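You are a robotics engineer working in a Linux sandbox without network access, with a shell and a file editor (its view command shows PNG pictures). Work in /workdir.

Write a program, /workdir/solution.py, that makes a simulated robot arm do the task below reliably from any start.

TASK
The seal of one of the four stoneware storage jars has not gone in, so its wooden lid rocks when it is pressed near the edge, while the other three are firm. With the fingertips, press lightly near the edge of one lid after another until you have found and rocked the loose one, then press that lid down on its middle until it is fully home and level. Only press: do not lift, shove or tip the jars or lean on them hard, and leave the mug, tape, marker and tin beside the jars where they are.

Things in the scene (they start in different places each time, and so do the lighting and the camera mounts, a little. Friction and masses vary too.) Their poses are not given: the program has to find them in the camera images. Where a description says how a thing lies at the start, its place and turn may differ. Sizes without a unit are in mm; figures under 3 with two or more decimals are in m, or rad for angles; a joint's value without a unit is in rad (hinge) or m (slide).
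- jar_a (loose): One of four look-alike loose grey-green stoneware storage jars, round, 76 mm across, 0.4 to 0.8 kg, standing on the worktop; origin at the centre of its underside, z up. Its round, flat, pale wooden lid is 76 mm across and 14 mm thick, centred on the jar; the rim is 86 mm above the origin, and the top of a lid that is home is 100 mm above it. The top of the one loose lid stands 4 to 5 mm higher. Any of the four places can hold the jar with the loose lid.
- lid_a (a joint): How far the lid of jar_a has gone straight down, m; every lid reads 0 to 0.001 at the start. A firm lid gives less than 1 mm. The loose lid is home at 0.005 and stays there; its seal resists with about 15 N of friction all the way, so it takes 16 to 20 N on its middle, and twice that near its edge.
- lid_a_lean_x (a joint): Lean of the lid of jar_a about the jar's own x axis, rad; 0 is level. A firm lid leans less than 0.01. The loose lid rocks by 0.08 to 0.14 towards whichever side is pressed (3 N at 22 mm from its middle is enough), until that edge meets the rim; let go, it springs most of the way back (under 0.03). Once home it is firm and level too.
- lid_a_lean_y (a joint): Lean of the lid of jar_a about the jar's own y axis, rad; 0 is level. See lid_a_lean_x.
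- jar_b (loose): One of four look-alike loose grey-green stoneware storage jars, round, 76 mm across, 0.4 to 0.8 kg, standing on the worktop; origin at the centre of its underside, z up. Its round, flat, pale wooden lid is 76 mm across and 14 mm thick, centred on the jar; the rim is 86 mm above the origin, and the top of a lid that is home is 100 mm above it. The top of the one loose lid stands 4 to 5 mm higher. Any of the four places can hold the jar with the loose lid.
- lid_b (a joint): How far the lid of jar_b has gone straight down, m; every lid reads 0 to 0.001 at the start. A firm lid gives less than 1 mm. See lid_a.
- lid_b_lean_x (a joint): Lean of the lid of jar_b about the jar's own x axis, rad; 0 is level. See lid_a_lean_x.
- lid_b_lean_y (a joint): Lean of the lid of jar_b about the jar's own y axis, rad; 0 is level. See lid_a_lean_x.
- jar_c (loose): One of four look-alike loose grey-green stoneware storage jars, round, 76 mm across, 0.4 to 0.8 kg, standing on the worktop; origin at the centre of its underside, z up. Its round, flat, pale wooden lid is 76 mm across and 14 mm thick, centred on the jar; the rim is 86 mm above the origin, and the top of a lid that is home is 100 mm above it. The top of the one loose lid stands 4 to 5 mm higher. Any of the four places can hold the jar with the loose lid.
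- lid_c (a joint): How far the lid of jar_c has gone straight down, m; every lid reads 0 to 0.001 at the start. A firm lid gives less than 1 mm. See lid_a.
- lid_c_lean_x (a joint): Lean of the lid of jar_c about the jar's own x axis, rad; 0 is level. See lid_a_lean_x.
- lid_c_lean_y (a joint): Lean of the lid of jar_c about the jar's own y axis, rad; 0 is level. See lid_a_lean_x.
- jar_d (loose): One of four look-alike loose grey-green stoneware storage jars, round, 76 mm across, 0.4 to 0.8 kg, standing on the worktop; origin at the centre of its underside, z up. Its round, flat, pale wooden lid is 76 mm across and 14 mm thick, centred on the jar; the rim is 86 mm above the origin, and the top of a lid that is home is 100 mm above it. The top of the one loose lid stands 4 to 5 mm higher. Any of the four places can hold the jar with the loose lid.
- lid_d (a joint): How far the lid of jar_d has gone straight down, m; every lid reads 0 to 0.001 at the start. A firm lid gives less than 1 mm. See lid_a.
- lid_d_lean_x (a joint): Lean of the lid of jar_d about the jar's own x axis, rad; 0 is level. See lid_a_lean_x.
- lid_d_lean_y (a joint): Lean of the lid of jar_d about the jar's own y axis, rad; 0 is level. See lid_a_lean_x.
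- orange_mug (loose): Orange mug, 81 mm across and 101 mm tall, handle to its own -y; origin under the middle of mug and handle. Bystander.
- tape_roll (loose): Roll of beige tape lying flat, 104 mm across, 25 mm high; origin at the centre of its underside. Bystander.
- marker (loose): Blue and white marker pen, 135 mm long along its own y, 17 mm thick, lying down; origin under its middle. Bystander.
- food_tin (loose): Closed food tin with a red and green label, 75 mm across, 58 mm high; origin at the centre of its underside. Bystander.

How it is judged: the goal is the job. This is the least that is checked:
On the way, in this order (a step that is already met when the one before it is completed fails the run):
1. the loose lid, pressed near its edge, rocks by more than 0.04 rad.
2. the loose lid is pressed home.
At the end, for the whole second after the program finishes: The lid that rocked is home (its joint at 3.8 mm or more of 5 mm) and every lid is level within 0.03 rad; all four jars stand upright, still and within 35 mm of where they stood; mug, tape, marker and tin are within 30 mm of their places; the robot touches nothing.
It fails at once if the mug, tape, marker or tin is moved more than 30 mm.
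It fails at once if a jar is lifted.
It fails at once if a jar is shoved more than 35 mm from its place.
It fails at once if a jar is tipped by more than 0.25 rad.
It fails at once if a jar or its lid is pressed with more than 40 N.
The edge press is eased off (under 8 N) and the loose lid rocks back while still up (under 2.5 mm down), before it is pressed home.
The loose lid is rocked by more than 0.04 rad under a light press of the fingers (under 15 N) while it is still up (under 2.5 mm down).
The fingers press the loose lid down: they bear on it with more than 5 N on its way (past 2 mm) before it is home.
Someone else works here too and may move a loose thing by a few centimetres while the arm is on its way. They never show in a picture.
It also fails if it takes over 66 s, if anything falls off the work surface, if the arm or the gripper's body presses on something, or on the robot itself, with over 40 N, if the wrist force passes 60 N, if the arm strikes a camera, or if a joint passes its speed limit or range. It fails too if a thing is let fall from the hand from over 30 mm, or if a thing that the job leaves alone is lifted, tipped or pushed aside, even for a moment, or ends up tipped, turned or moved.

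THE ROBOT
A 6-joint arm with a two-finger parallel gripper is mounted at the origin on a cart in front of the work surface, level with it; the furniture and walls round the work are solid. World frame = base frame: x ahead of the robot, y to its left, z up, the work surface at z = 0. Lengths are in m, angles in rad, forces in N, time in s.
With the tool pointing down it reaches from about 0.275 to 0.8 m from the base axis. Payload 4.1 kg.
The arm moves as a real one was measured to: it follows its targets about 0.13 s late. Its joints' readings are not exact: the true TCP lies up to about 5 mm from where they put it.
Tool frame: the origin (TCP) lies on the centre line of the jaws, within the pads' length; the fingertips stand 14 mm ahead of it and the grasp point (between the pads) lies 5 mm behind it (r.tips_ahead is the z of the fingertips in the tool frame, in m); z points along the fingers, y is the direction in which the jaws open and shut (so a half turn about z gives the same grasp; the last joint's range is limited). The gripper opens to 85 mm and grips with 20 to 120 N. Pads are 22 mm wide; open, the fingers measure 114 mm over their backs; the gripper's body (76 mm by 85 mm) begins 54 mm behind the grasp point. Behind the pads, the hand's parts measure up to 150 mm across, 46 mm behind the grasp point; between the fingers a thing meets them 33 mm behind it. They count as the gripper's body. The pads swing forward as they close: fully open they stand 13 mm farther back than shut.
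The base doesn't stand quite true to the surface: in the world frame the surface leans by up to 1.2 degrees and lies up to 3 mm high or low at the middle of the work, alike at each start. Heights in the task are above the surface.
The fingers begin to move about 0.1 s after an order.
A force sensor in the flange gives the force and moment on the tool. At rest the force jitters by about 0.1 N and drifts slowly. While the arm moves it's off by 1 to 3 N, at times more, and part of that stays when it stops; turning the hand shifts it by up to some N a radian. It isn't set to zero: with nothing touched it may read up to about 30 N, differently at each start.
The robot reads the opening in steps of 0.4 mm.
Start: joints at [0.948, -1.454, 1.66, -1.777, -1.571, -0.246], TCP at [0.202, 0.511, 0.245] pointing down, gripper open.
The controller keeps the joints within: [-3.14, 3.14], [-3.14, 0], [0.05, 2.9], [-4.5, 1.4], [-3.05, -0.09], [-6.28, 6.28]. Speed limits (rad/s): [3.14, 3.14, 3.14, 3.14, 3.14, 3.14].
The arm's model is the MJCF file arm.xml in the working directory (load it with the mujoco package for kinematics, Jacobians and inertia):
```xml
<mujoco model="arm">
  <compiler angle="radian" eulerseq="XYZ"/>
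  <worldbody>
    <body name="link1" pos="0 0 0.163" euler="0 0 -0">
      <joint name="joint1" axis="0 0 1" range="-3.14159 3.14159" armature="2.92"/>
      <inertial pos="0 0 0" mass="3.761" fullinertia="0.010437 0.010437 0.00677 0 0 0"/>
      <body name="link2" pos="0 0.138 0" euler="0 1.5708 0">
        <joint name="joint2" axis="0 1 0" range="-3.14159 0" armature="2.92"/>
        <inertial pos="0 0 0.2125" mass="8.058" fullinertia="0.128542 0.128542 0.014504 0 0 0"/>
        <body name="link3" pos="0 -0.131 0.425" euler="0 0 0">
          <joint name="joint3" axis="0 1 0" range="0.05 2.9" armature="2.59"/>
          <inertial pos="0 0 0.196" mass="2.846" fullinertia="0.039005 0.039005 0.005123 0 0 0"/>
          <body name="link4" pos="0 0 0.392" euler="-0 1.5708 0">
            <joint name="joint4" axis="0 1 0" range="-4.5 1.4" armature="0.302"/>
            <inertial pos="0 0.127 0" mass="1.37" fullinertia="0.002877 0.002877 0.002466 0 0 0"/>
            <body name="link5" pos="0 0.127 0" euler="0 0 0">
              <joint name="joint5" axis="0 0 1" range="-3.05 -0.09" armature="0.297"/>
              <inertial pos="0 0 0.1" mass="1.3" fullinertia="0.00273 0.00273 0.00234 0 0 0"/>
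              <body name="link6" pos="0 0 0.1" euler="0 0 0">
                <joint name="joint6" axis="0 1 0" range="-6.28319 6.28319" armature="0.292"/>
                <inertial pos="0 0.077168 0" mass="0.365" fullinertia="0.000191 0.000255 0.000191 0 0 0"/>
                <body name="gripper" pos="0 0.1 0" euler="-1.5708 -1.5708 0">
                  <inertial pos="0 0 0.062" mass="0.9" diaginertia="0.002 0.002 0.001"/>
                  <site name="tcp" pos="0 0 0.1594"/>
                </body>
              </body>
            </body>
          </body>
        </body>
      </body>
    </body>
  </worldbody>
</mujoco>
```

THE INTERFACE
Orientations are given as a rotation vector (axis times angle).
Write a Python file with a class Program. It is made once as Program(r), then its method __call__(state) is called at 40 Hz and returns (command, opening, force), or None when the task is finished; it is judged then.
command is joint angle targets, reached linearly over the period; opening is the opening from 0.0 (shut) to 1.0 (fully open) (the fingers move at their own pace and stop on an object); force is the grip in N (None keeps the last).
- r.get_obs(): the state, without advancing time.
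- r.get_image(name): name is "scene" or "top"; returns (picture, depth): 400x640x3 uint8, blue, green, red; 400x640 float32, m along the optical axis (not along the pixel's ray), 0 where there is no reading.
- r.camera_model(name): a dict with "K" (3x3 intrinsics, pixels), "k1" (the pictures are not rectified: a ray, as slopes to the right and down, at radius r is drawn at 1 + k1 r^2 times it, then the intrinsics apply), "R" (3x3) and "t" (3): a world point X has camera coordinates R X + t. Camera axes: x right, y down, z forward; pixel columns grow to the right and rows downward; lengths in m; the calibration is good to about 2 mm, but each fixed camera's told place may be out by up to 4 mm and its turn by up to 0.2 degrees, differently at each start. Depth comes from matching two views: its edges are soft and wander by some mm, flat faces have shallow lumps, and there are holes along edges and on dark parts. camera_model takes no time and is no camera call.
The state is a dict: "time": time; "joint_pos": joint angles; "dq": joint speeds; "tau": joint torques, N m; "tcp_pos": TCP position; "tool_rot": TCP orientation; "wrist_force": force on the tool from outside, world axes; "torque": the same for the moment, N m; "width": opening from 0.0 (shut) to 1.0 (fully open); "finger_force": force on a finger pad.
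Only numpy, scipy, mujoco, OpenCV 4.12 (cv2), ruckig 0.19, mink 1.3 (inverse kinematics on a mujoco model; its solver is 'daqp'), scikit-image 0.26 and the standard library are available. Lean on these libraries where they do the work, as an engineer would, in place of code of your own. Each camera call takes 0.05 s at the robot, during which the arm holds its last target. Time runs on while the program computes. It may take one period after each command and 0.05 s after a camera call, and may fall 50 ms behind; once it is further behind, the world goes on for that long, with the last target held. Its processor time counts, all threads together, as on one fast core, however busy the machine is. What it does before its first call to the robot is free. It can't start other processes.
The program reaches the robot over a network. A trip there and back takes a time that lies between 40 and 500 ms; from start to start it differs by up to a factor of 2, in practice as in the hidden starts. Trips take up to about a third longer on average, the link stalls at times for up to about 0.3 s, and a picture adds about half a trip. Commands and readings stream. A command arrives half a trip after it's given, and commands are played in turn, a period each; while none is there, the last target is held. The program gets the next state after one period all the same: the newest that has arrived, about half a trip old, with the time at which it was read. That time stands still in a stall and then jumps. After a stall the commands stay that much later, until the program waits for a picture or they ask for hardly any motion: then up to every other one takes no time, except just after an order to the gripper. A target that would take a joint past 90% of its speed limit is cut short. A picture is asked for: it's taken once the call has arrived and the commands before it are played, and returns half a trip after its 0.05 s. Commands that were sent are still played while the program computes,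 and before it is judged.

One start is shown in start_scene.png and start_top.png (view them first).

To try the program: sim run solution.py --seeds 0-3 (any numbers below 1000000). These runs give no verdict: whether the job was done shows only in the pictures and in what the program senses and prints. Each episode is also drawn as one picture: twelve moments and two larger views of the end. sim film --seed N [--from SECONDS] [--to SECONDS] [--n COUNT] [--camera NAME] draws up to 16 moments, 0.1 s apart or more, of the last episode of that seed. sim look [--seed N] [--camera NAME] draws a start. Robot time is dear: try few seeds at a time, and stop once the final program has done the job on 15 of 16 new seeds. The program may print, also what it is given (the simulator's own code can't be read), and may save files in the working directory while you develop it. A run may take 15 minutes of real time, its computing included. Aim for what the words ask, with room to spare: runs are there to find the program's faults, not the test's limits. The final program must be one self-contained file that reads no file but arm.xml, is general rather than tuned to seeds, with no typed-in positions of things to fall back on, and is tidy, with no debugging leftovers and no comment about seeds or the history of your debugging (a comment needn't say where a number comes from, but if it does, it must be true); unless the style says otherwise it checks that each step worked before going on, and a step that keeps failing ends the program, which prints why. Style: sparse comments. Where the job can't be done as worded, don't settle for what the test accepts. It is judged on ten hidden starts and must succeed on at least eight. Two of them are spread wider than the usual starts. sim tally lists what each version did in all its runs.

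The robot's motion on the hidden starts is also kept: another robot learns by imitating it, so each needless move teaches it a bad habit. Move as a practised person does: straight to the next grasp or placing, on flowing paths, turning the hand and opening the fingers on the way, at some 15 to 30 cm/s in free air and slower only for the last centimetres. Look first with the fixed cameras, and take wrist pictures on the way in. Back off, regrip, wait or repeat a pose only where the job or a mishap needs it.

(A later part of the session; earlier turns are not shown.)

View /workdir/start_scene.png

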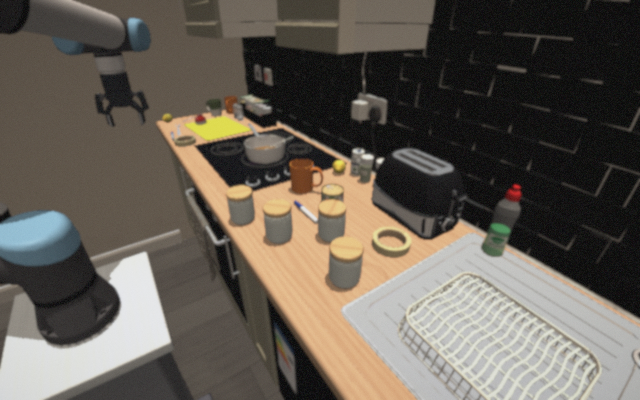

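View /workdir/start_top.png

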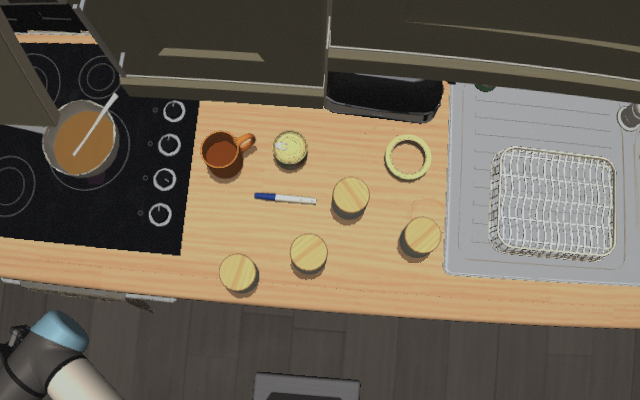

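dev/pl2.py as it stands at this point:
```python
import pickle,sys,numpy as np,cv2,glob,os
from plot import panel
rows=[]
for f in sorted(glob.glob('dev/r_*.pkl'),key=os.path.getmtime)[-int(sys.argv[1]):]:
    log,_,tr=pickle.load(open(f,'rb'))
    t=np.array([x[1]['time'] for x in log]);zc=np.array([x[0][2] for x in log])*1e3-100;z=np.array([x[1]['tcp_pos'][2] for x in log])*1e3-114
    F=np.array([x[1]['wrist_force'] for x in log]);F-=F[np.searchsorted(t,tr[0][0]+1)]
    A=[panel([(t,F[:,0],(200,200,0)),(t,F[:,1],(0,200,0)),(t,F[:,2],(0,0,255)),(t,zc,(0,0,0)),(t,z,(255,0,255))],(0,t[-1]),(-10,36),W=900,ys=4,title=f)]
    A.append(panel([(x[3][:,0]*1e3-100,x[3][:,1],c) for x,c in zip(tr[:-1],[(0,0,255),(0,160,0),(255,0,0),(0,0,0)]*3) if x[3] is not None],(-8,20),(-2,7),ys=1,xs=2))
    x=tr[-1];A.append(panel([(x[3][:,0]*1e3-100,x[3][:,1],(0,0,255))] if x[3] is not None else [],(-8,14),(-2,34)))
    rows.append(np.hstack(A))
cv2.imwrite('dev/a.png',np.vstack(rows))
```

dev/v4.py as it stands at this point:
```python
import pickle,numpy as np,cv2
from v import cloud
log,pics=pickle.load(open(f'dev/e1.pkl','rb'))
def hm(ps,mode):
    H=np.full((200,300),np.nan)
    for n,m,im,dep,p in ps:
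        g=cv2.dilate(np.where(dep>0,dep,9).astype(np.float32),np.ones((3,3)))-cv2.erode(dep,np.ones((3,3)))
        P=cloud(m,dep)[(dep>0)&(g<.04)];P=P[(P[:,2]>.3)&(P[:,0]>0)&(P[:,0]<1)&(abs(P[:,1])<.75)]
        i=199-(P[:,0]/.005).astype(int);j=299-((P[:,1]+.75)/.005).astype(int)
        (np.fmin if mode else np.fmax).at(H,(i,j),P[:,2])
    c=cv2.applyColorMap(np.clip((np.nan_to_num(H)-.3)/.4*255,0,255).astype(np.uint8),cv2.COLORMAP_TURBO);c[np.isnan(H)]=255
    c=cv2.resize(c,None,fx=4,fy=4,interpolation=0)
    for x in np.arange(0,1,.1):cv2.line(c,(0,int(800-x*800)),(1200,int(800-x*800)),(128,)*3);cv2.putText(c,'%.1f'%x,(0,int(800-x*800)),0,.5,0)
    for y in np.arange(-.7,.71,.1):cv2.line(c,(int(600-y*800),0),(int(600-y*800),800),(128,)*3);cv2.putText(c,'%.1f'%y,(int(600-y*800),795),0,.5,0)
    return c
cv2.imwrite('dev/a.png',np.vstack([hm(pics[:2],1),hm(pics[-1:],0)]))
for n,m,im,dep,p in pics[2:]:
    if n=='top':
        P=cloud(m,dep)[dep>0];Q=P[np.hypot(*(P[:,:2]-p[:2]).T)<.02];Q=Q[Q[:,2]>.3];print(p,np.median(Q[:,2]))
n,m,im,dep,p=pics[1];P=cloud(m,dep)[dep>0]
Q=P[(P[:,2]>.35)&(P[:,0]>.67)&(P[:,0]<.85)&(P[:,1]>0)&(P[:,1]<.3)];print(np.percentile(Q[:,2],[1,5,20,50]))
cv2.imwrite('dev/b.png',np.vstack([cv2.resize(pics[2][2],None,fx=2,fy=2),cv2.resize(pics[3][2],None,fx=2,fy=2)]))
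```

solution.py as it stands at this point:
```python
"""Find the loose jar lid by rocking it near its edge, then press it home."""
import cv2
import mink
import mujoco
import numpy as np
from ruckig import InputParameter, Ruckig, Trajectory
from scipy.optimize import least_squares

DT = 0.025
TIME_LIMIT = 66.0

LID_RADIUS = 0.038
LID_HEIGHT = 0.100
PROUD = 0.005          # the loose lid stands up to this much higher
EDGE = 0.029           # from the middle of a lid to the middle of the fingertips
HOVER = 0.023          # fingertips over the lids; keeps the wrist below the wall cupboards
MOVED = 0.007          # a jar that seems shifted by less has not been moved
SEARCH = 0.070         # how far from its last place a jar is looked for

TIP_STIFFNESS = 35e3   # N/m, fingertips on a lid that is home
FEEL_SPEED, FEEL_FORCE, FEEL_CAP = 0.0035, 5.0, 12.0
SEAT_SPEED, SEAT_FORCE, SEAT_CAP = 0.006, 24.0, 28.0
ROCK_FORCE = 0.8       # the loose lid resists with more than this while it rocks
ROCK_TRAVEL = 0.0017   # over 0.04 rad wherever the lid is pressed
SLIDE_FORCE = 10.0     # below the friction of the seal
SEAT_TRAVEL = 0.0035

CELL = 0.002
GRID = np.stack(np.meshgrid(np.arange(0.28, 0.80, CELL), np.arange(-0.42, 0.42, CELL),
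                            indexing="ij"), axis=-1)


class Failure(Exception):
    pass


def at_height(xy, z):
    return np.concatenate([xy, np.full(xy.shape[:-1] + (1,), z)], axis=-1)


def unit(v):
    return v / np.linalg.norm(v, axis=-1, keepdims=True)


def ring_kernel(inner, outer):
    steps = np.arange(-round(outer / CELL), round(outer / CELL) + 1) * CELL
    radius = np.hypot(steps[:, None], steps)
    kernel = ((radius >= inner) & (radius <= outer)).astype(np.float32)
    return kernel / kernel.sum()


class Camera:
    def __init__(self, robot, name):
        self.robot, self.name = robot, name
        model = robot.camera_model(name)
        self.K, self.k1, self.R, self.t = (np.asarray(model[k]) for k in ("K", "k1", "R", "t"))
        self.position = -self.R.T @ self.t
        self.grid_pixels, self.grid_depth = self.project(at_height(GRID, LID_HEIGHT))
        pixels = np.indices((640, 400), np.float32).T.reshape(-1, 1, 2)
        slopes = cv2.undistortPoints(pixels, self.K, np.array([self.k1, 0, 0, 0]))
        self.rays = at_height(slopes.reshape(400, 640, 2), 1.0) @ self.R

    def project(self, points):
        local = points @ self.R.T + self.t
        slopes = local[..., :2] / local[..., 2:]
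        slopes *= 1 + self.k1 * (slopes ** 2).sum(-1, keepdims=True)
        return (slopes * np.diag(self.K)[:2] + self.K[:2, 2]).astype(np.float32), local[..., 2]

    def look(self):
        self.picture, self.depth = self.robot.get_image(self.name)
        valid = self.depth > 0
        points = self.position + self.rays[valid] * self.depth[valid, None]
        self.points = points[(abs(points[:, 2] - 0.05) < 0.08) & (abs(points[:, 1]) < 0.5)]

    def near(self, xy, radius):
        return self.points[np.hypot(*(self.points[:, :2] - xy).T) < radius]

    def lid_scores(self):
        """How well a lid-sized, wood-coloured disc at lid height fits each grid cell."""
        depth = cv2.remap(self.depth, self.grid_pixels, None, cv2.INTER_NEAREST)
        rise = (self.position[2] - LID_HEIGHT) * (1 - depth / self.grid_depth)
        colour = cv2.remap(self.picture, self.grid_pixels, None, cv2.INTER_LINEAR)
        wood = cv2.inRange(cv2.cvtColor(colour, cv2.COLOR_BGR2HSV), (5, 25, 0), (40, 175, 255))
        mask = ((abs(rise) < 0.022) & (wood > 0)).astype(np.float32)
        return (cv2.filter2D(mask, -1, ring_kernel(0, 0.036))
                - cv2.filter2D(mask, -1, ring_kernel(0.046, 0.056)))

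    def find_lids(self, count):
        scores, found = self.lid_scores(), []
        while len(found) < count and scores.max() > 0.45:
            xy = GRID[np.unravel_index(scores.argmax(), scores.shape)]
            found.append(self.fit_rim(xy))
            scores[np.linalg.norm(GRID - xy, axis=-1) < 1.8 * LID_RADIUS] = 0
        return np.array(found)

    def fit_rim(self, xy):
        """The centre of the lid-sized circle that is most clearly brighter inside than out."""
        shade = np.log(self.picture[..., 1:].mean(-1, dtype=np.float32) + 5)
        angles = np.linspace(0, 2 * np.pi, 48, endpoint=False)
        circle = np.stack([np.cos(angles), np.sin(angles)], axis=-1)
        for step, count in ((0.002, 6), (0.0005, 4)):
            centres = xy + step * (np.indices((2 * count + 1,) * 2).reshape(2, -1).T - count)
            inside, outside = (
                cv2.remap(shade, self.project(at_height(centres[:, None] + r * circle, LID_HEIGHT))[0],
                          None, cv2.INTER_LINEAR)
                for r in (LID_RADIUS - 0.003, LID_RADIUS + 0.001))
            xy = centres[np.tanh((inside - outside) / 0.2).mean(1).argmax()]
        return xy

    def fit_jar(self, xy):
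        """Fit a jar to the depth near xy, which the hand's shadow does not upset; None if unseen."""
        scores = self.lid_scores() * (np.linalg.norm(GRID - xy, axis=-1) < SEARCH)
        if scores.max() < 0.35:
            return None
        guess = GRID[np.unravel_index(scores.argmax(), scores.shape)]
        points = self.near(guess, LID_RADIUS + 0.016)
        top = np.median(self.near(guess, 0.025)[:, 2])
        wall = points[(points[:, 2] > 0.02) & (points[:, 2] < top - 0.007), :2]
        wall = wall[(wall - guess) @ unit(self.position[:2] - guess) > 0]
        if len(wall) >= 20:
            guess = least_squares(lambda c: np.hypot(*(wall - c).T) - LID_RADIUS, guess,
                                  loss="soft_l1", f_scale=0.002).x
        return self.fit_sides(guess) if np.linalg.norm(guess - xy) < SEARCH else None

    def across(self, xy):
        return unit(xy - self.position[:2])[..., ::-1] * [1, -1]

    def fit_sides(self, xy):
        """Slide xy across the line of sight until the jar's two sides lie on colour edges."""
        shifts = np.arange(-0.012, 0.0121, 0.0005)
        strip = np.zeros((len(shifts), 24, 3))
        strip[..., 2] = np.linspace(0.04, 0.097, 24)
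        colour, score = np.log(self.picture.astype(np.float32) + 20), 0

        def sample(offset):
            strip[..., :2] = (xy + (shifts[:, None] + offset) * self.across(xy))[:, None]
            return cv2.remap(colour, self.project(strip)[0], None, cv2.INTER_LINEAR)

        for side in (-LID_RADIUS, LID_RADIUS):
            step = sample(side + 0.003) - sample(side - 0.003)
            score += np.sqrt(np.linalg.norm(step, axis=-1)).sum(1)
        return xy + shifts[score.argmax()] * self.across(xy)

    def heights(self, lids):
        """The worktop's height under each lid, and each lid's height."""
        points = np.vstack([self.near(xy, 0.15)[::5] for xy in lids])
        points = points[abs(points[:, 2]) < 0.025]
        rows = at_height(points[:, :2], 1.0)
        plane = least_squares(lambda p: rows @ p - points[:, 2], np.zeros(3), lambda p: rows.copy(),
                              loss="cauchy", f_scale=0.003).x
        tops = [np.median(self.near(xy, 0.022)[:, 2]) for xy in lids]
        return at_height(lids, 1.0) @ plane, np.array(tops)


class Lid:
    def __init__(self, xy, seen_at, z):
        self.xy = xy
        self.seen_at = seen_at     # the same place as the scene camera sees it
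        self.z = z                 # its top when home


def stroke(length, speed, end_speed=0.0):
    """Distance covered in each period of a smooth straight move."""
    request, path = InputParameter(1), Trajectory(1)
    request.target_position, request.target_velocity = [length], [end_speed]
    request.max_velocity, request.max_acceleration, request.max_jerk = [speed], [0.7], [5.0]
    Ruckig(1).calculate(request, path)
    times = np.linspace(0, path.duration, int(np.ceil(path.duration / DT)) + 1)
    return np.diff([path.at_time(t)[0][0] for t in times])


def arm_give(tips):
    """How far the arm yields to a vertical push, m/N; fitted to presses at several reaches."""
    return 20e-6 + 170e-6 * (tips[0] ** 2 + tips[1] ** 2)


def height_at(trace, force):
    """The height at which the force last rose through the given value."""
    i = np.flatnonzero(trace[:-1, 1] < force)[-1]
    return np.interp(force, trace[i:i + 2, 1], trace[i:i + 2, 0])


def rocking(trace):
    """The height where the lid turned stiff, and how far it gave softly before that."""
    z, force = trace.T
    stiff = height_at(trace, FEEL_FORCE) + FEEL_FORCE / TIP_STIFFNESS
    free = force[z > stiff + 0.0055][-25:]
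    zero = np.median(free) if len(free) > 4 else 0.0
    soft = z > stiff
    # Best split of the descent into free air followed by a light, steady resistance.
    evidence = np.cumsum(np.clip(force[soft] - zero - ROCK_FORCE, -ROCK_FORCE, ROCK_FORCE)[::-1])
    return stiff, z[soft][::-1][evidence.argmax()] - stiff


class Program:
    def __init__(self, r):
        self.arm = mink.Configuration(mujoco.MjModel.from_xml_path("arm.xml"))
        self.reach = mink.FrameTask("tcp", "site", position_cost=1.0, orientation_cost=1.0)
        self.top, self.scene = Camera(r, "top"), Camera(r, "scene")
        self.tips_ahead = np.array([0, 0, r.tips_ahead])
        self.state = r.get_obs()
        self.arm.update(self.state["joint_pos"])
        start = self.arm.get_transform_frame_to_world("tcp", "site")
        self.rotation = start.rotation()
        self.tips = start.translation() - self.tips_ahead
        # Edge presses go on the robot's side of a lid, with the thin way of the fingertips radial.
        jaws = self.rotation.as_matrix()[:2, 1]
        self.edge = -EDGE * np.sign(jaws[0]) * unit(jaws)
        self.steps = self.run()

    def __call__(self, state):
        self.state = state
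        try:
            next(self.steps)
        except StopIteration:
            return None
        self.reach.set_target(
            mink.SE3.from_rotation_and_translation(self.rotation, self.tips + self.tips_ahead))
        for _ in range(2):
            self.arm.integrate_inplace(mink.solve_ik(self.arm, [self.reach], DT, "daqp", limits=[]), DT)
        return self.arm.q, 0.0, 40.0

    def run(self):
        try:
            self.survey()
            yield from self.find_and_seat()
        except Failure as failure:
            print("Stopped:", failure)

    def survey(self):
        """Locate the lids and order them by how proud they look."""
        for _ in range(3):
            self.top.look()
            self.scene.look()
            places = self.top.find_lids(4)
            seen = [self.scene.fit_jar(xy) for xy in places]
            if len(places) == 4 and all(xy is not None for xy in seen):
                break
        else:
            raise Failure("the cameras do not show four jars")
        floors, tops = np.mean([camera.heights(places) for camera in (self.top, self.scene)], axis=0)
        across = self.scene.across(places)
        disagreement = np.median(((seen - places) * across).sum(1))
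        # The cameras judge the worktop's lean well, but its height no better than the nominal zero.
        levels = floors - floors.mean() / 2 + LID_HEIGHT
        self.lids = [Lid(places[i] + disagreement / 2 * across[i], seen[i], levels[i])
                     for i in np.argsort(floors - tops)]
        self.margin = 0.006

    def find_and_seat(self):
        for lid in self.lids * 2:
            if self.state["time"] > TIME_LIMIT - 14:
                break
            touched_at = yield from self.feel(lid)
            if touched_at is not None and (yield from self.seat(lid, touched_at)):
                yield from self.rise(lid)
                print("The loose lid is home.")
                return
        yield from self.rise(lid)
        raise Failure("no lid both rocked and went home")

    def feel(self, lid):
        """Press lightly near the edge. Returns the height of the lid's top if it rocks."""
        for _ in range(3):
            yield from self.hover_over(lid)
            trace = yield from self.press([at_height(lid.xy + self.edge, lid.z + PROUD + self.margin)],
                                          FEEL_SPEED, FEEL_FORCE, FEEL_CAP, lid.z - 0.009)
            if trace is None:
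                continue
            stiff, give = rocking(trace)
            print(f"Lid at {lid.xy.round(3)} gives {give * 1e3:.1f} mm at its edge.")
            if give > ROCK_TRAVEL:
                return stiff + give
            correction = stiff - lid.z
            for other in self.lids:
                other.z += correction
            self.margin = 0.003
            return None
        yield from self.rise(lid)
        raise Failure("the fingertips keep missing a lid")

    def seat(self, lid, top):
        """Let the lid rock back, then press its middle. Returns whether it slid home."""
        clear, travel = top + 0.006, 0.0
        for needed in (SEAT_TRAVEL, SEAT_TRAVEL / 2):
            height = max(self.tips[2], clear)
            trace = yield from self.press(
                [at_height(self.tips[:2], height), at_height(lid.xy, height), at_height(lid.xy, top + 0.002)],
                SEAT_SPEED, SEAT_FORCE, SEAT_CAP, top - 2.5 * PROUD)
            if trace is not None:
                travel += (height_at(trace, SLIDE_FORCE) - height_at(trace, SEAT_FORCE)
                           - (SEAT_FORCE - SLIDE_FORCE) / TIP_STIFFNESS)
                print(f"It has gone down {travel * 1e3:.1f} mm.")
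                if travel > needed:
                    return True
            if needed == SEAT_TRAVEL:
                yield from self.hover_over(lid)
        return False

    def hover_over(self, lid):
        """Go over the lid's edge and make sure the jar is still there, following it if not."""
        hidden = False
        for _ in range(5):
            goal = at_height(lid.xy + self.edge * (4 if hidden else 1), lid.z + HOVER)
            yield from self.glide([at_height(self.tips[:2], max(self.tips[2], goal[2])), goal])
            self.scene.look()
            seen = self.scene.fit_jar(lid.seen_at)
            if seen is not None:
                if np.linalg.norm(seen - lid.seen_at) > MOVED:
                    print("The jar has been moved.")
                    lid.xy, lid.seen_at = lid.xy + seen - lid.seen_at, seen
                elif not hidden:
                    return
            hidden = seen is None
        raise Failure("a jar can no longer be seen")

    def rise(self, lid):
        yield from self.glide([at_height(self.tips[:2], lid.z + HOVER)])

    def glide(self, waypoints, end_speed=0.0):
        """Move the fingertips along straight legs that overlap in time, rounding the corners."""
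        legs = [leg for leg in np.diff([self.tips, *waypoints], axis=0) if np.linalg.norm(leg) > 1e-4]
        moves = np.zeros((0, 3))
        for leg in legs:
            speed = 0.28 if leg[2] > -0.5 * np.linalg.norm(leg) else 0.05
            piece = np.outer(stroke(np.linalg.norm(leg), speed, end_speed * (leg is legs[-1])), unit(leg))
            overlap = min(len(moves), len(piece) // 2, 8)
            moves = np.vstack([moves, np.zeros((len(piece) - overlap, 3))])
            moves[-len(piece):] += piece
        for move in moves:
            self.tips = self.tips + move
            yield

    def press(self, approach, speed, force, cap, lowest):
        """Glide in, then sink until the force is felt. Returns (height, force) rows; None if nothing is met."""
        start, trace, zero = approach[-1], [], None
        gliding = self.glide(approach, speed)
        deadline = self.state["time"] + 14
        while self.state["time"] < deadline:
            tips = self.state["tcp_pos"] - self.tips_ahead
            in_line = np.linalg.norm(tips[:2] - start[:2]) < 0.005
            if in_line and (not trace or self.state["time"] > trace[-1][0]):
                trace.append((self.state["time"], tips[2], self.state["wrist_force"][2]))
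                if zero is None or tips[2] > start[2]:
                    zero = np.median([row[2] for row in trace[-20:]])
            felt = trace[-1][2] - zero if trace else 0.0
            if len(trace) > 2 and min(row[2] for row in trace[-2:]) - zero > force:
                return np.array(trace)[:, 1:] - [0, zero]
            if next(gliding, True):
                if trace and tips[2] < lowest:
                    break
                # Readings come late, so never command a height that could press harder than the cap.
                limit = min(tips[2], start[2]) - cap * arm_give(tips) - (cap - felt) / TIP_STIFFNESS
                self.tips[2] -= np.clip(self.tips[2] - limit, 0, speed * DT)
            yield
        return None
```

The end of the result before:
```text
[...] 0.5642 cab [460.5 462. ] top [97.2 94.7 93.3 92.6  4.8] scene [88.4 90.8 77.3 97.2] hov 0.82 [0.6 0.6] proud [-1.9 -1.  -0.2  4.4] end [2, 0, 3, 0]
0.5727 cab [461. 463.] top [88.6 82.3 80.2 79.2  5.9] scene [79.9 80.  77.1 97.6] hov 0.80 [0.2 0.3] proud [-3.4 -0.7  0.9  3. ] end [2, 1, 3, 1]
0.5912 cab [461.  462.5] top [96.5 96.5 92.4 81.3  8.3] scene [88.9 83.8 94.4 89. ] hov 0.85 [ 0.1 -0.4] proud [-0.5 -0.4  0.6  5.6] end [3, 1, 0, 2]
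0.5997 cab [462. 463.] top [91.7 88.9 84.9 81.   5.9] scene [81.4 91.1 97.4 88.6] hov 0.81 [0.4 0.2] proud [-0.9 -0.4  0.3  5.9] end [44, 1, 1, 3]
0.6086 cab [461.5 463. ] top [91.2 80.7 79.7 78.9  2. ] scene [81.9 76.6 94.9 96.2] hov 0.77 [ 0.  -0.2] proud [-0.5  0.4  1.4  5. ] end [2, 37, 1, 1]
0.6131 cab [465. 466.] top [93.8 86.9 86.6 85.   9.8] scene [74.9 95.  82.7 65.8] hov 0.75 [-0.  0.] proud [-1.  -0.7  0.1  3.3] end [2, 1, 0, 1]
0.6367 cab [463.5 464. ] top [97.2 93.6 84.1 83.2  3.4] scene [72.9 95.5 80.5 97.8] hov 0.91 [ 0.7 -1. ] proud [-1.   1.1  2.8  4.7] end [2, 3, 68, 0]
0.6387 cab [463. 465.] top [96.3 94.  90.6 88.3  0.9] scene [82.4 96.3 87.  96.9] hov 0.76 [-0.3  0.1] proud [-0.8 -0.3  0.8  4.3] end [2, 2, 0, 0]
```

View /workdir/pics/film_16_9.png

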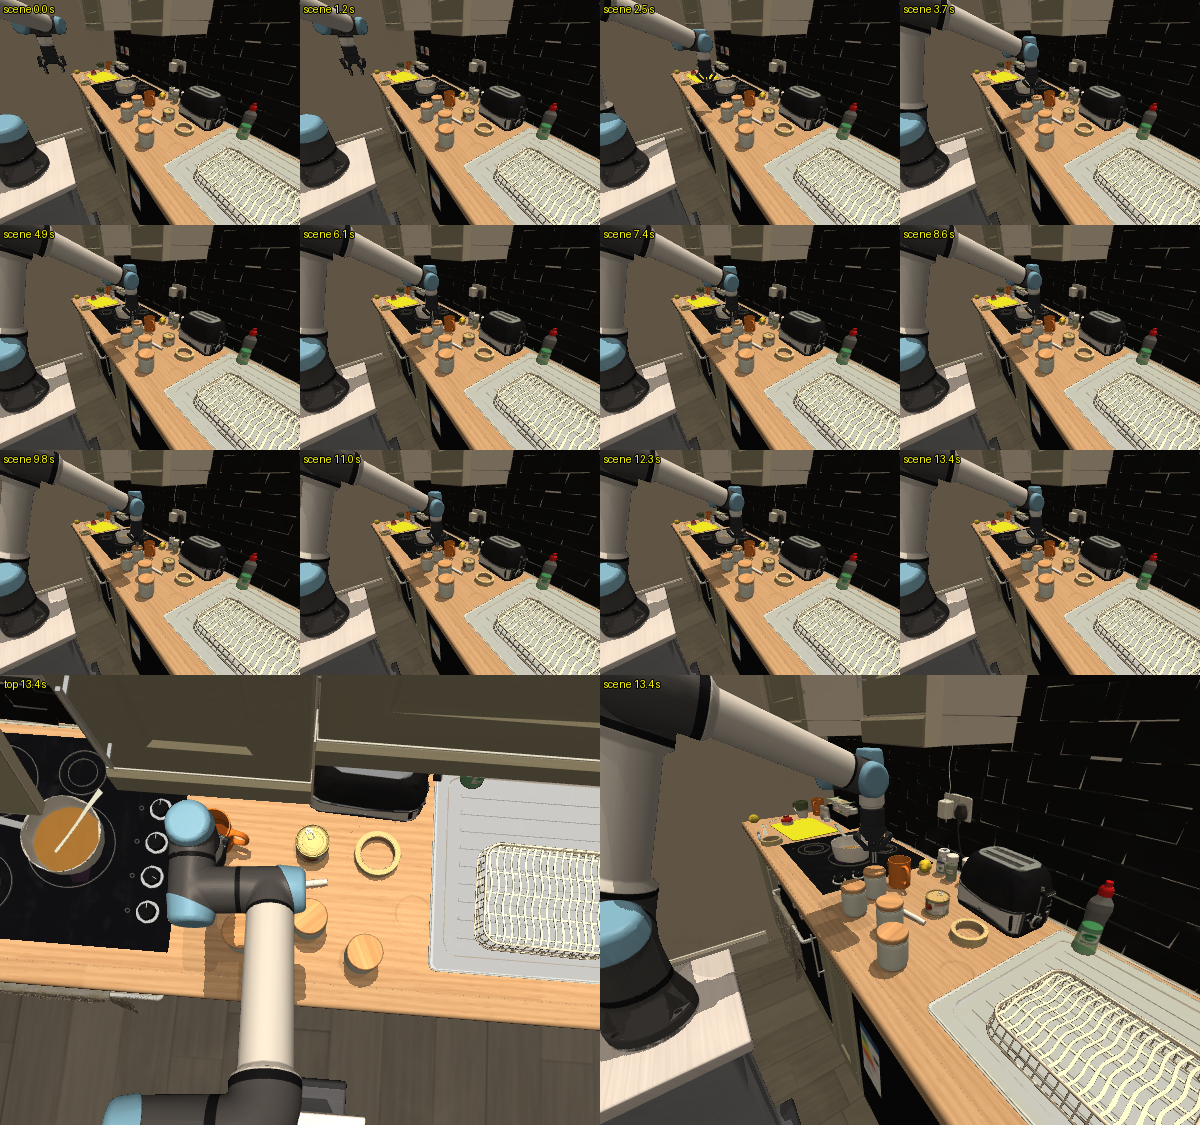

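```bash
cd /workdir; python3 - <<'E'
import pickle,cv2,numpy as np
rows=[]
for k in ('0.5997','0.6086','0.6367'):
    log,pics,tr=pickle.load(open(f'dev/r_{k}.pkl','rb'))
    rows.append(np.hstack([cv2.resize(p[2][150:300,200:400],None,fx=3,fy=3,interpolation=cv2.INTER_CUBIC) for p in (pics[1],pics[2],pics[-1])]))
cv2.imwrite('dev/a.png',np.vstack(rows))
E
```

View /workdir/dev/a.png

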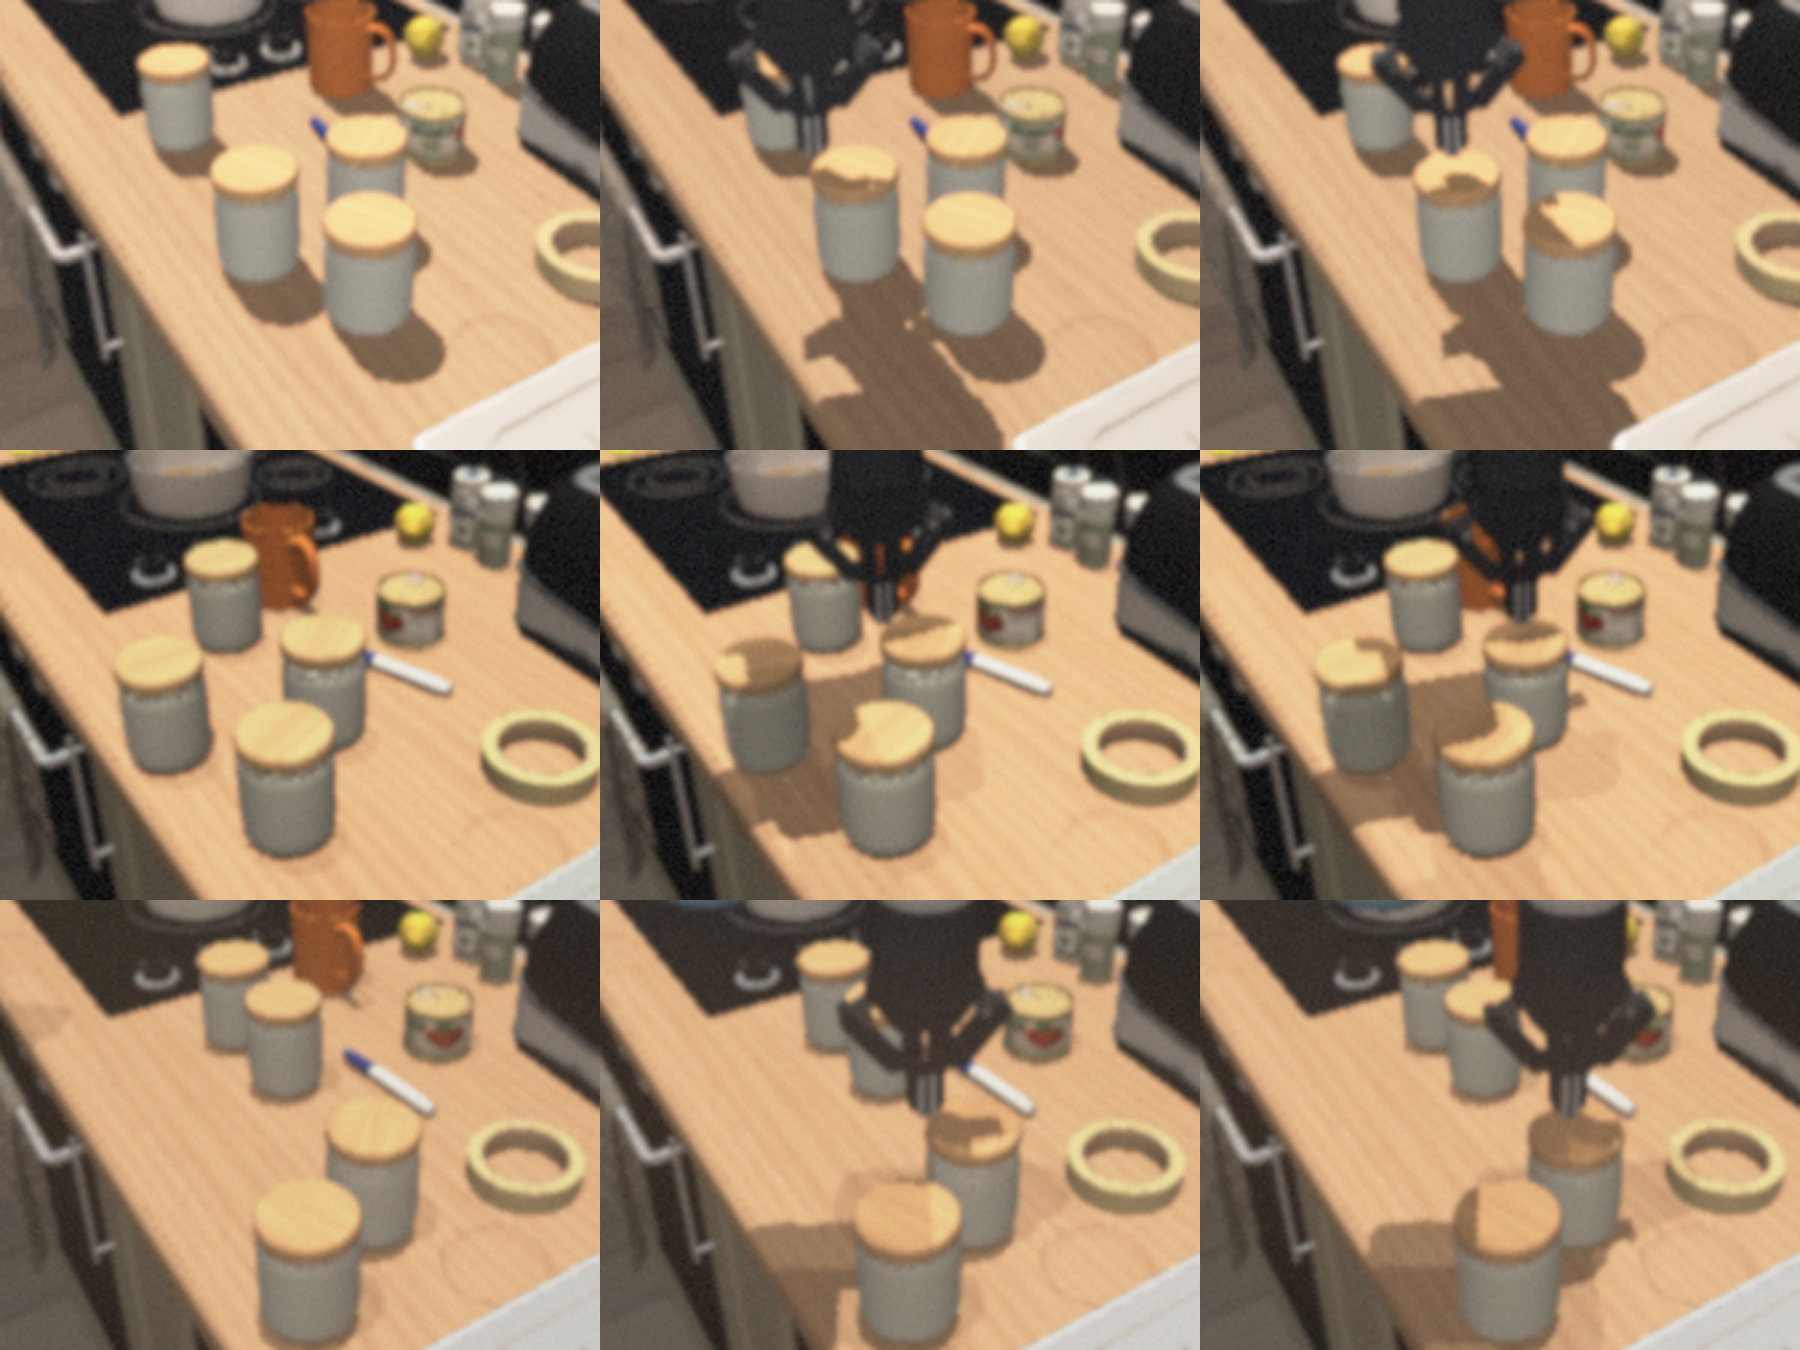

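```bash
cd /workdir; cat > dev/t4.py <<'E'
import sys,pickle,glob;sys.path.insert(0,'.')
from solution import *
np.set_printoptions(precision=1,suppress=True,linewidth=190)
class R:
    def __init__(s,m):s.m=m
    def camera_model(s,n):return s.m[n]
    def get_image(s,n):return s.im
rows=[]
for k in ('0.5997','0.6086','0.6367','0.5580'):
    log,pics,tr=pickle.load(open(f'dev/r_{k}.pkl','rb'));r=R({p[0]:p[1] for p in pics});T,S=Camera(r,'top'),Camera(r,'scene')
    r.im=pics[0][2:4];T.look();r.im=pics[1][2:4];S.look();L=T.find_lids(4);J=[S.fit_jar(x) for x in L]
    r.im=pics[-1][2:4];S.look();sc=S.lid_scores()
    for j in J:
        s=sc*(np.linalg.norm(GRID-j,axis=-1)<SEARCH);q=S.fit_jar(j);print(k,j*1e3,round(s.max(),2),(GRID[np.unravel_index(s.argmax(),s.shape)]-j)*1e3,None if q is None else (q-j)*1e3)
    depth=cv2.remap(S.depth,S.grid_pixels,None,0);rise=(S.position[2]-.1)*(1-depth/S.grid_depth);c=cv2.remap(S.picture,S.grid_pixels,None,1)
    z=cv2.applyColorMap(np.clip((rise+.04)/.08*255,0,255).astype(np.uint8),cv2.COLORMAP_TURBO)
    hsv=cv2.cvtColor(c,cv2.COLOR_BGR2HSV)
    rows.append(np.hstack([c,z,cv2.applyColorMap(hsv[...,1],cv2.COLORMAP_TURBO),cv2.applyColorMap(np.clip(sc*255,0,255).astype(np.uint8),cv2.COLORMAP_TURBO)]))
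cv2.imwrite('dev/a.png',np.vstack(rows))
E
python3 dev/t4.py
```

View /workdir/dev/a.png

```text
0.5997 [502.3 219.6] 0.39 [-28.3 -27.6] [-36.8 -24.7]
0.5997 [590.7 -27.9] 0.94 [-12.7 -20.1] [-0.   0.7]
0.5997 [ 523.5 -139.6] 0.97 [-13.5 -16.4] [-0.3  0.6]
0.5997 [474.3 -28.8] 0.92 [-10.3 -21.2] [ 2.5 -0.7]
0.6086 [554.3 -27.6] 0.88 [-12.3 -18.4] [ 1.4 -1. ]
0.6086 [540.5 139.8] 0.79 [1.5 0.2] [14.7 33.8]
0.6086 [ 459.7 -119.4] 0.96 [ -9.7 -18.6] [-1.2  0.1]
0.6086 [422.1  26.8] 0.95 [ -8.1 -20.8] [-0.2 -0.5]
0.6367 [568.2 184.4] 0.75 [-14.2 -26.4] [0.7 1.4]
0.6367 [ 526.7 -144.5] 0.95 [-10.7 -17.5] [ 1.7 -2.2]
0.6367 [571.   79.3] 0.65 [-19.   66.7] [-17.2  65.8]
0.6367 [ 434.6 -198.6] 0.99 [ -8.6 -17.4] [-0.2 -0.3]
0.5580 [544.3  -8.1] 0.89 [-12.3 -17.9] [ 0.3 -0.2]
0.5580 [502.8 133.4] 0.81 [ -8.8 -21.4] [-0.3 -0.4]
0.5580 [605.  189.3] 0.73 [-11.  -29.3] [ 8.3 -4.5]
0.5580 [ 479.7 -127.3] 0.9 [ -7.7 -14.7] [-0.3 -0.4]
```

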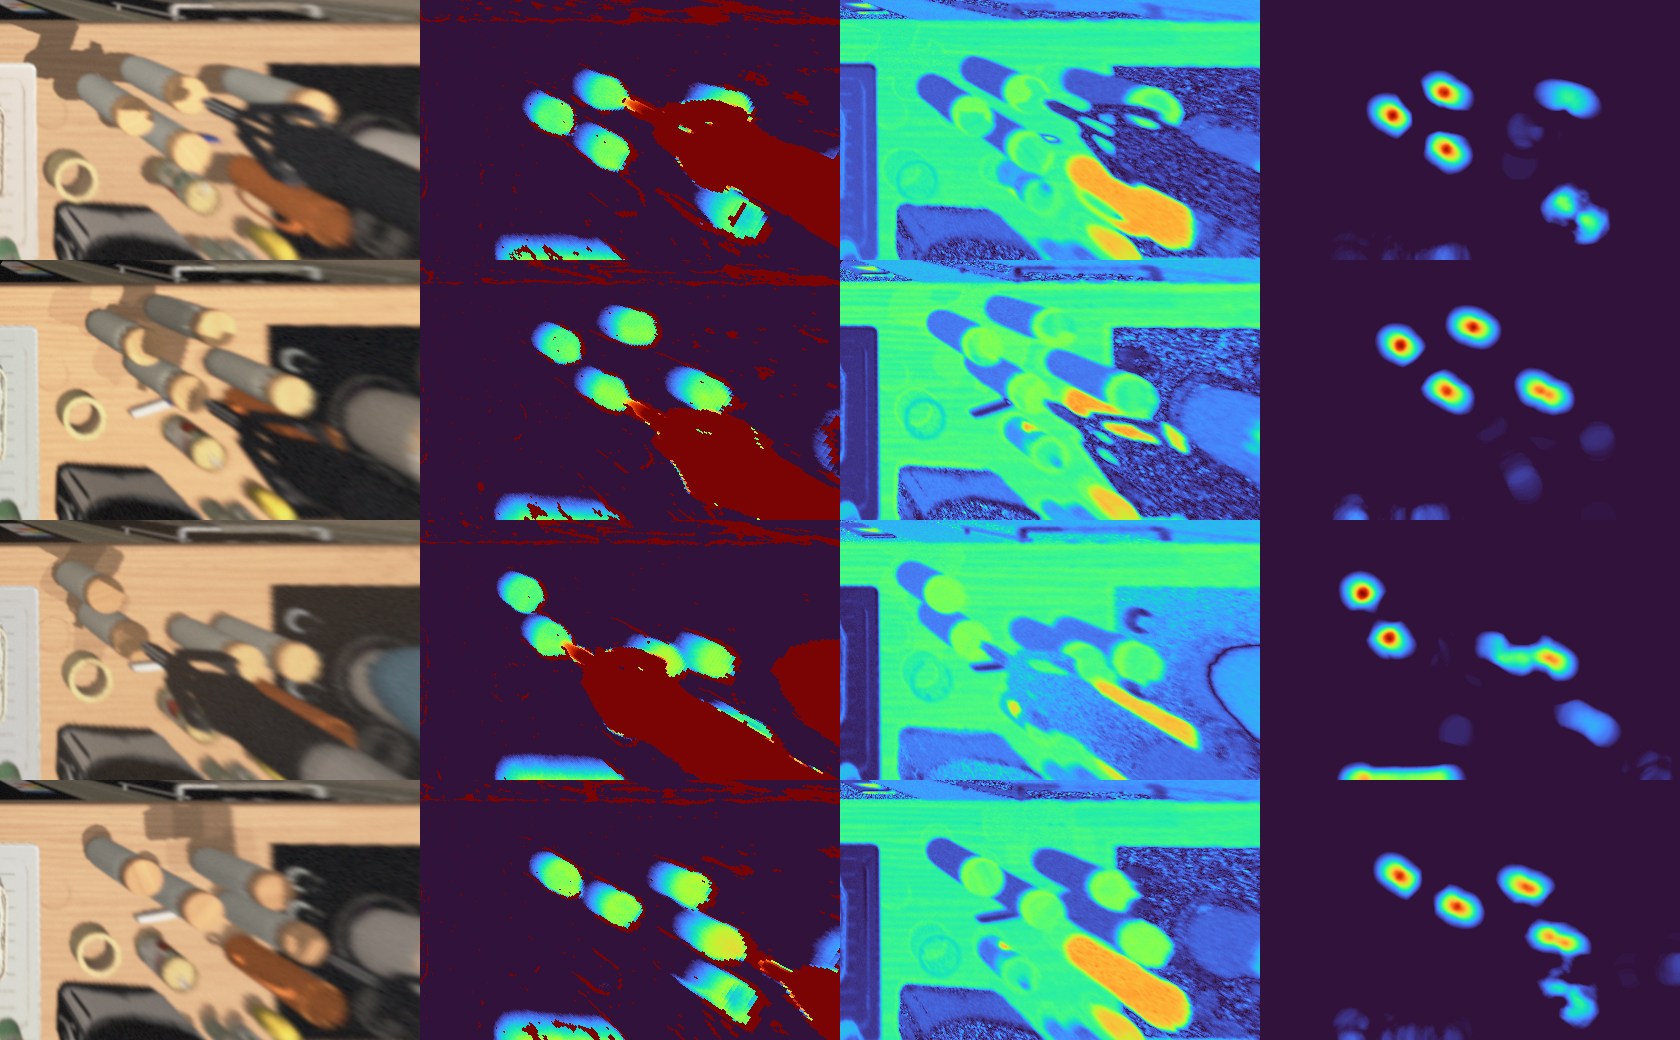

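```bash
cd /workdir; python3 - <<'E'
s=open('solution.py').read()
a=s.index("    def fit_jar(");b=s.index("    def across(")
s=s[:a]+'''    def fit_jar(self, xy):
        """Fit a jar to the depth near xy, which the hand's shadow does not upset; None if unseen."""
        distance = np.linalg.norm(GRID - xy, axis=-1)
        scores = np.where(distance < SEARCH, self.lid_scores() - 2 * distance, 0)
        best = np.unravel_index(scores.argmax(), scores.shape)
        if scores[best] < 0.4:
            return None
        centre = GRID[best]
        top = np.percentile(self.near(centre, 0.03)[:, 2], 70)
        for _ in range(3):
            points = self.near(centre, LID_RADIUS + 0.012)
            centre = points[abs(points[:, 2] - top) < 0.006, :2].mean(0)
        points = self.near(centre, LID_RADIUS + 0.014)
        wall = points[(points[:, 2] > 0.02) & (points[:, 2] < top - 0.008), :2]
        wall = wall[(wall - centre) @ unit(self.position[:2] - centre) > 0]
        if len(wall) >= 20:
            centre = least_squares(lambda c: np.hypot(*(wall - c).T) - LID_RADIUS, centre,
                                   loss="soft_l1", f_scale=0.002).x
        return self.fit_sides(centre) if np.linalg.norm(centre - xy) < SEARCH else None

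'''+s[b:]
s=s.replace("(5, 25, 0), (40, 175, 255)","(5, 50, 0), (40, 175, 255)")
open('solution.py','w').write(s)
E
cat > dev/t5.py <<'E'
import sys,pickle,glob;sys.path.insert(0,'.')
from solution import *
np.set_printoptions(precision=0,suppress=True,linewidth=220)
class R:
    def __init__(s,m):s.m=m
    def camera_model(s,n):return s.m[n]
    def get_image(s,n):return s.im
rng=np.random.default_rng(0);bad=0;tot=0
for f in sorted(glob.glob('dev/r_*.pkl'))+['dev/e0.pkl','dev/e1.pkl']:
    pics=pickle.load(open(f,'rb'))[1];r=R({p[0]:p[1] for p in pics});T,S=Camera(r,'top'),Camera(r,'scene')
    r.im=pics[0][2:4];T.look();r.im=pics[1][2:4];S.look()
    L=T.find_lids(4);J=np.array([S.fit_jar(x) for x in L]);n=S.across(L);a=n[:,::-1]*[-1,1];s0=S.lid_scores()
    print(f[4:12],'lat',((J-L)*n).sum(1)*1e3,'along',((J-L)*a).sum(1)*1e3,'score',np.array([(s0*(np.linalg.norm(GRID-x,axis=-1)<.03)).max() for x in L])*100,end=' ')
    for p in pics[2:]:
        if p[0]!='scene':continue
        r.im=p[2:4];S.look();i=np.linalg.norm(L-p[4][:2],axis=1).argmin()
        print('|',*[('*' if k==i else '')+('-' if (q:=S.fit_jar(j)) is None else str(round(np.linalg.norm(q-j)*1e3))) for k,j in enumerate(J)],end=' ')
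        for th in rng.uniform(0,6.3,4):
            q=S.fit_jar(J[i]+.045*np.array([np.cos(th),np.sin(th)]));tot+=1;bad+=q is None or np.linalg.norm(q-J[i])>.007
    print()
print('offset starts bad',bad,tot)
E
python3 dev/t5.py
```

```text
r_0.5554 lat [0. 1. 1. 0.] along [7. 5. 5. 6.] score [94. 96. 90. 99.] | 0 0 *0 1 | 0 1 *1 1 
r_0.5580 lat [-5. -6. -7. -3.] along [-0.  0. -1. -2.] score [94. 89. 89. 93.] | 1 0 *0 0 | 0 0 *10 0 
r_0.5642 lat [-2.  2. -0.  1.] along [ 4.  3.  5. -1.] score [96. 91. 81. 97.] | *1 0 1 0 | *2 0 1 0 
r_0.5727 lat [ 9.  7. 30.  8.] along [ -1.  -4. -36.  -6.] score [89. 80. 78. 98.] | *0 0 12 1 | *2 1 39 0 
r_0.5912 lat [-1.  0.  0. -0.] along [6. 8. 5. 7.] score [96. 89. 94. 89.] | *0 0 1 - | *3 1 0 1 
r_0.5997 lat [-6. -4. -1. -4.] along [6. 3. 4. 4.] score [90. 92. 97. 93.] | - 1 0 *1 | - 1 1 *3 
r_0.6086 lat [6. 3. 5. 3.] along [7. 8. 4. 4.] score [89. 79. 95. 96.] | *1 2 1 1 | *2 1 1 0 
r_0.6131 lat [-4.  2.  1. -1.] along [-2. -2. -2. -0.] score [80. 99. 94. 79.] | *1 0 0 1 | *3 1 0 1 
r_0.6367 lat [50.  4.  3.  5.] along [-31.   5.   8.   1.] score [75. 97. 81. 98.] | 61 *1 50 2 | 51 *2 - 0 
r_0.6387 lat [4. 5. 4. 6.] along [5. 4. 6. 4.] score [82. 96. 87. 97.] | *1 0 5 0 | *2 1 0 0 
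e0.pkl lat [-4.  2.  1. -1.] along [-2. -2. -2. -0.] score [80. 99. 94. 79.] | *2 0 0 0 | - 0 0 *1 | 2 1 *1 1 | 2 *1 1 1 
e1.pkl lat [ 9.  7. 30.  8.] along [ -1.  -4. -36.  -6.] score [89. 80. 78. 98.] | 0 1 *37 0 | 0 *1 19 0 | 0 - 31 *0 | *0 1 17 0 
offset starts bad 8 112
```

```bash
cd /workdir; python3 - <<'E'
s=open('solution.py').read()
def rep(a,b):
    global s
    assert s.count(a)==1,a
    s=s.replace(a,b)
a=s.index("        centre = GRID[best]");b=s.index("        return self.fit_sides(centre)")
s=s[:a]+'''        centre = GRID[best]
        for _ in range(2):
            points = self.near(centre, LID_RADIUS + 0.014)
            wall = points[(points[:, 2] > 0.02) & (points[:, 2] < LID_MIDDLE - 0.003), :2]
            wall = wall[(wall - centre) @ unit(self.position[:2] - centre) > 0]
            if len(wall) >= 20:
                centre = least_squares(lambda c: np.hypot(*(wall - c).T) - LID_RADIUS, centre,
                                       loss="cauchy", f_scale=0.002).x
'''+s[b:]
rep("LID_HEIGHT = 0.100\n","LID_HEIGHT = 0.100\nLID_MIDDLE = 0.093\n")
rep("self.project(at_height(GRID, LID_HEIGHT))","self.project(at_height(GRID, LID_MIDDLE))")
rep("rise = (self.position[2] - LID_HEIGHT) *","rise = (self.position[2] - LID_MIDDLE) *")
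rep('''        valid = self.depth > 0
''','''        self.hsv = cv2.cvtColor(cv2.blur(self.picture, (3, 3)), cv2.COLOR_BGR2HSV)
        valid = (self.depth > 0) & (self.hsv[..., 1] < WOOD[1][1])
''')
rep('''        colour = cv2.remap(self.picture, self.grid_pixels, None, cv2.INTER_LINEAR)
        wood = cv2.inRange(cv2.cvtColor(colour, cv2.COLOR_BGR2HSV), (5, 50, 0), (40, 175, 255))
        mask = ((abs(rise) < 0.022) & (wood > 0)).astype(np.float32)
''','''        wood = cv2.remap(cv2.inRange(self.hsv, *WOOD), self.grid_pixels, None, cv2.INTER_NEAREST)
        mask = ((rise > -0.018) & (rise < 0.028) & (wood > 0)).astype(np.float32)
''')
rep("CELL = 0.002\n","WOOD = (5, 50, 0), (40, 160, 255)   # HSV; the jars are greyer and the mug is more vivid\nCELL = 0.002\n")
open('solution.py','w').write(s)
E
python3 dev/t5.py; cat > dev/t6.py <<'E'
exec(open('dev/t5.py').read().split('rng=')[0])
for f in sorted(glob.glob('dev/r_*.pkl')):
    pics=pickle.load(open(f,'rb'))[1];r=R({p[0]:p[1] for p in pics});T,S=Camera(r,'top'),Camera(r,'scene')
    r.im=pics[0][2:4];T.look();L=T.find_lids(4);o=[]
    for C,p in((T,pics[0]),(S,pics[1]),(S,pics[-1])):
        r.im=p[2:4];C.look();m=np.min([np.linalg.norm(GRID-x,axis=-1) for x in L],0)<.022
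        h=cv2.remap(C.hsv,C.project(at_height(GRID,.1))[0],None,0);o+=[np.percentile(h[m][:,:2],[3,97],axis=0).T.ravel()]
        g=h[(h[...,1]>140)&(h[...,0]<14)&(h[...,2]>60)];o+=[np.median(g[:,:2],0)]
    print(*o)
E
python3 dev/t6.py
```

```text
r_0.5554 lat [-0.  1.  1.  0.] along [8. 5. 5. 6.] score [91. 97. 85. 99.] | 0 0 *0 1 | 0 1 *0 1 
r_0.5580 lat [-5. -6. -7. -3.] along [-0.  1. -1. -2.] score [94. 84. 86. 91.] | 1 0 *0 0 | 0 1 *10 0 
r_0.5642 lat [-2.  2.  1. -0.] along [ 4.  2. -1.  6.] score [94. 89. 96. 76.] | *1 0 0 1 | *2 0 0 1 
r_0.5727 lat [9. 7. 6. 8.] along [-1. -3. -3. -5.] score [84. 78. 76. 98.] | *0 0 1 1 | *2 1 2 0 
r_0.5912 lat [-1. -0. -0. -0.] along [6. 8. 5. 8.] score [92. 82. 95. 85.] | *1 0 0 - | *3 0 0 2 
r_0.5997 lat [-7. -4. -1. -4.] along [6. 4. 4. 4.] score [86. 88. 93. 90.] | - 1 0 *0 | - 0 0 *3 
r_0.6086 lat [5. 3. 3. 5.] along [7. 8. 5. 4.] score [86. 75. 92. 93.] | *0 1 1 1 | *2 0 0 1 
r_0.6131 lat [-4.  1.  2. -1.] along [-4. -2. -2. -0.] score [74. 93. 97. 78.] | *1 0 0 1 | *2 0 1 1 
r_0.6367 lat [0. 4. 3. 5.] along [7. 6. 8. 1.] score [73. 95. 77. 99.] | 1 *1 42 1 | 1 *3 3 0 
r_0.6387 lat [4. 5. 4. 6.] along [5. 3. 6. 3.] score [78. 95. 81. 98.] | *0 0 5 0 | *2 1 0 0 
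e0.pkl lat [-4.  1.  2. -1.] along [-4. -2. -2. -0.] score [74. 93. 97. 78.] | *1 0 0 0 | - 0 0 *0 | 2 *1 0 1 | 2 1 *1 1 
e1.pkl lat [9. 7. 6. 8.] along [-1. -3. -3. -5.] score [84. 78. 76. 98.] | 0 1 *2 0 | 1 *1 2 1 | 0 - 2 *1 | *1 1 3 0 
offset starts bad 4 112
[ 17.  29.  73. 107.] [ 12. 161.] [ 15.  23.  83. 107.] [ 11. 166.] [ 14.  23.  83. 112.] [ 11. 166.]
[ 15.  21. 100. 119.] [ 12. 177.] [ 15.  18. 104. 114.] [ 11. 173.] [ 13.  18. 104. 118.] [ 11. 174.]
[ 16.  21. 103. 120.] [ 12. 180.] [ 18.  21.  99. 109.] [ 12. 161.] [ 14.  21. 100. 113.] [ 12. 162.]
[ 16.  17. 124. 128.] [ 11. 181.] [ 19.  22. 101. 111.] [ 11. 177.] [ 15.  21.  93. 122.] [ 11. 177.]
[ 16.  18. 105. 111.] [ 12. 177.] [20. 22. 83. 92.] [ 12. 168.] [ 14.  22.  48. 104.] [ 12. 168.]
[ 17.  21. 104. 117.] [ 12. 174.] [20. 23. 85. 95.] [ 11. 173.] [  6.  22.  12. 113.] [ 11. 173.]
[ 20.  25.  95. 107.] [ 11. 181.] [ 20.  23.  95. 105.] [ 11. 176.] [ 15.  23.  94. 117.] [ 11. 167.]
[ 14.  16. 111. 116.] [ 12. 174.] [ 15.  16. 101. 107.] [ 11. 157.] [ 13.  16. 102. 110.] [ 11. 158.]
[ 21.  25.  91. 101.] [ 12. 179.] [ 18.  20. 101. 106.] [ 11. 165.] [ 14.  20.  87. 116.] [ 11. 162.]
[ 24.  30.  87. 101.] [ 11. 183.] [ 19.  22. 100. 110.] [ 11. 168.] [ 14.  22. 100. 124.] [ 11. 169.]
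```

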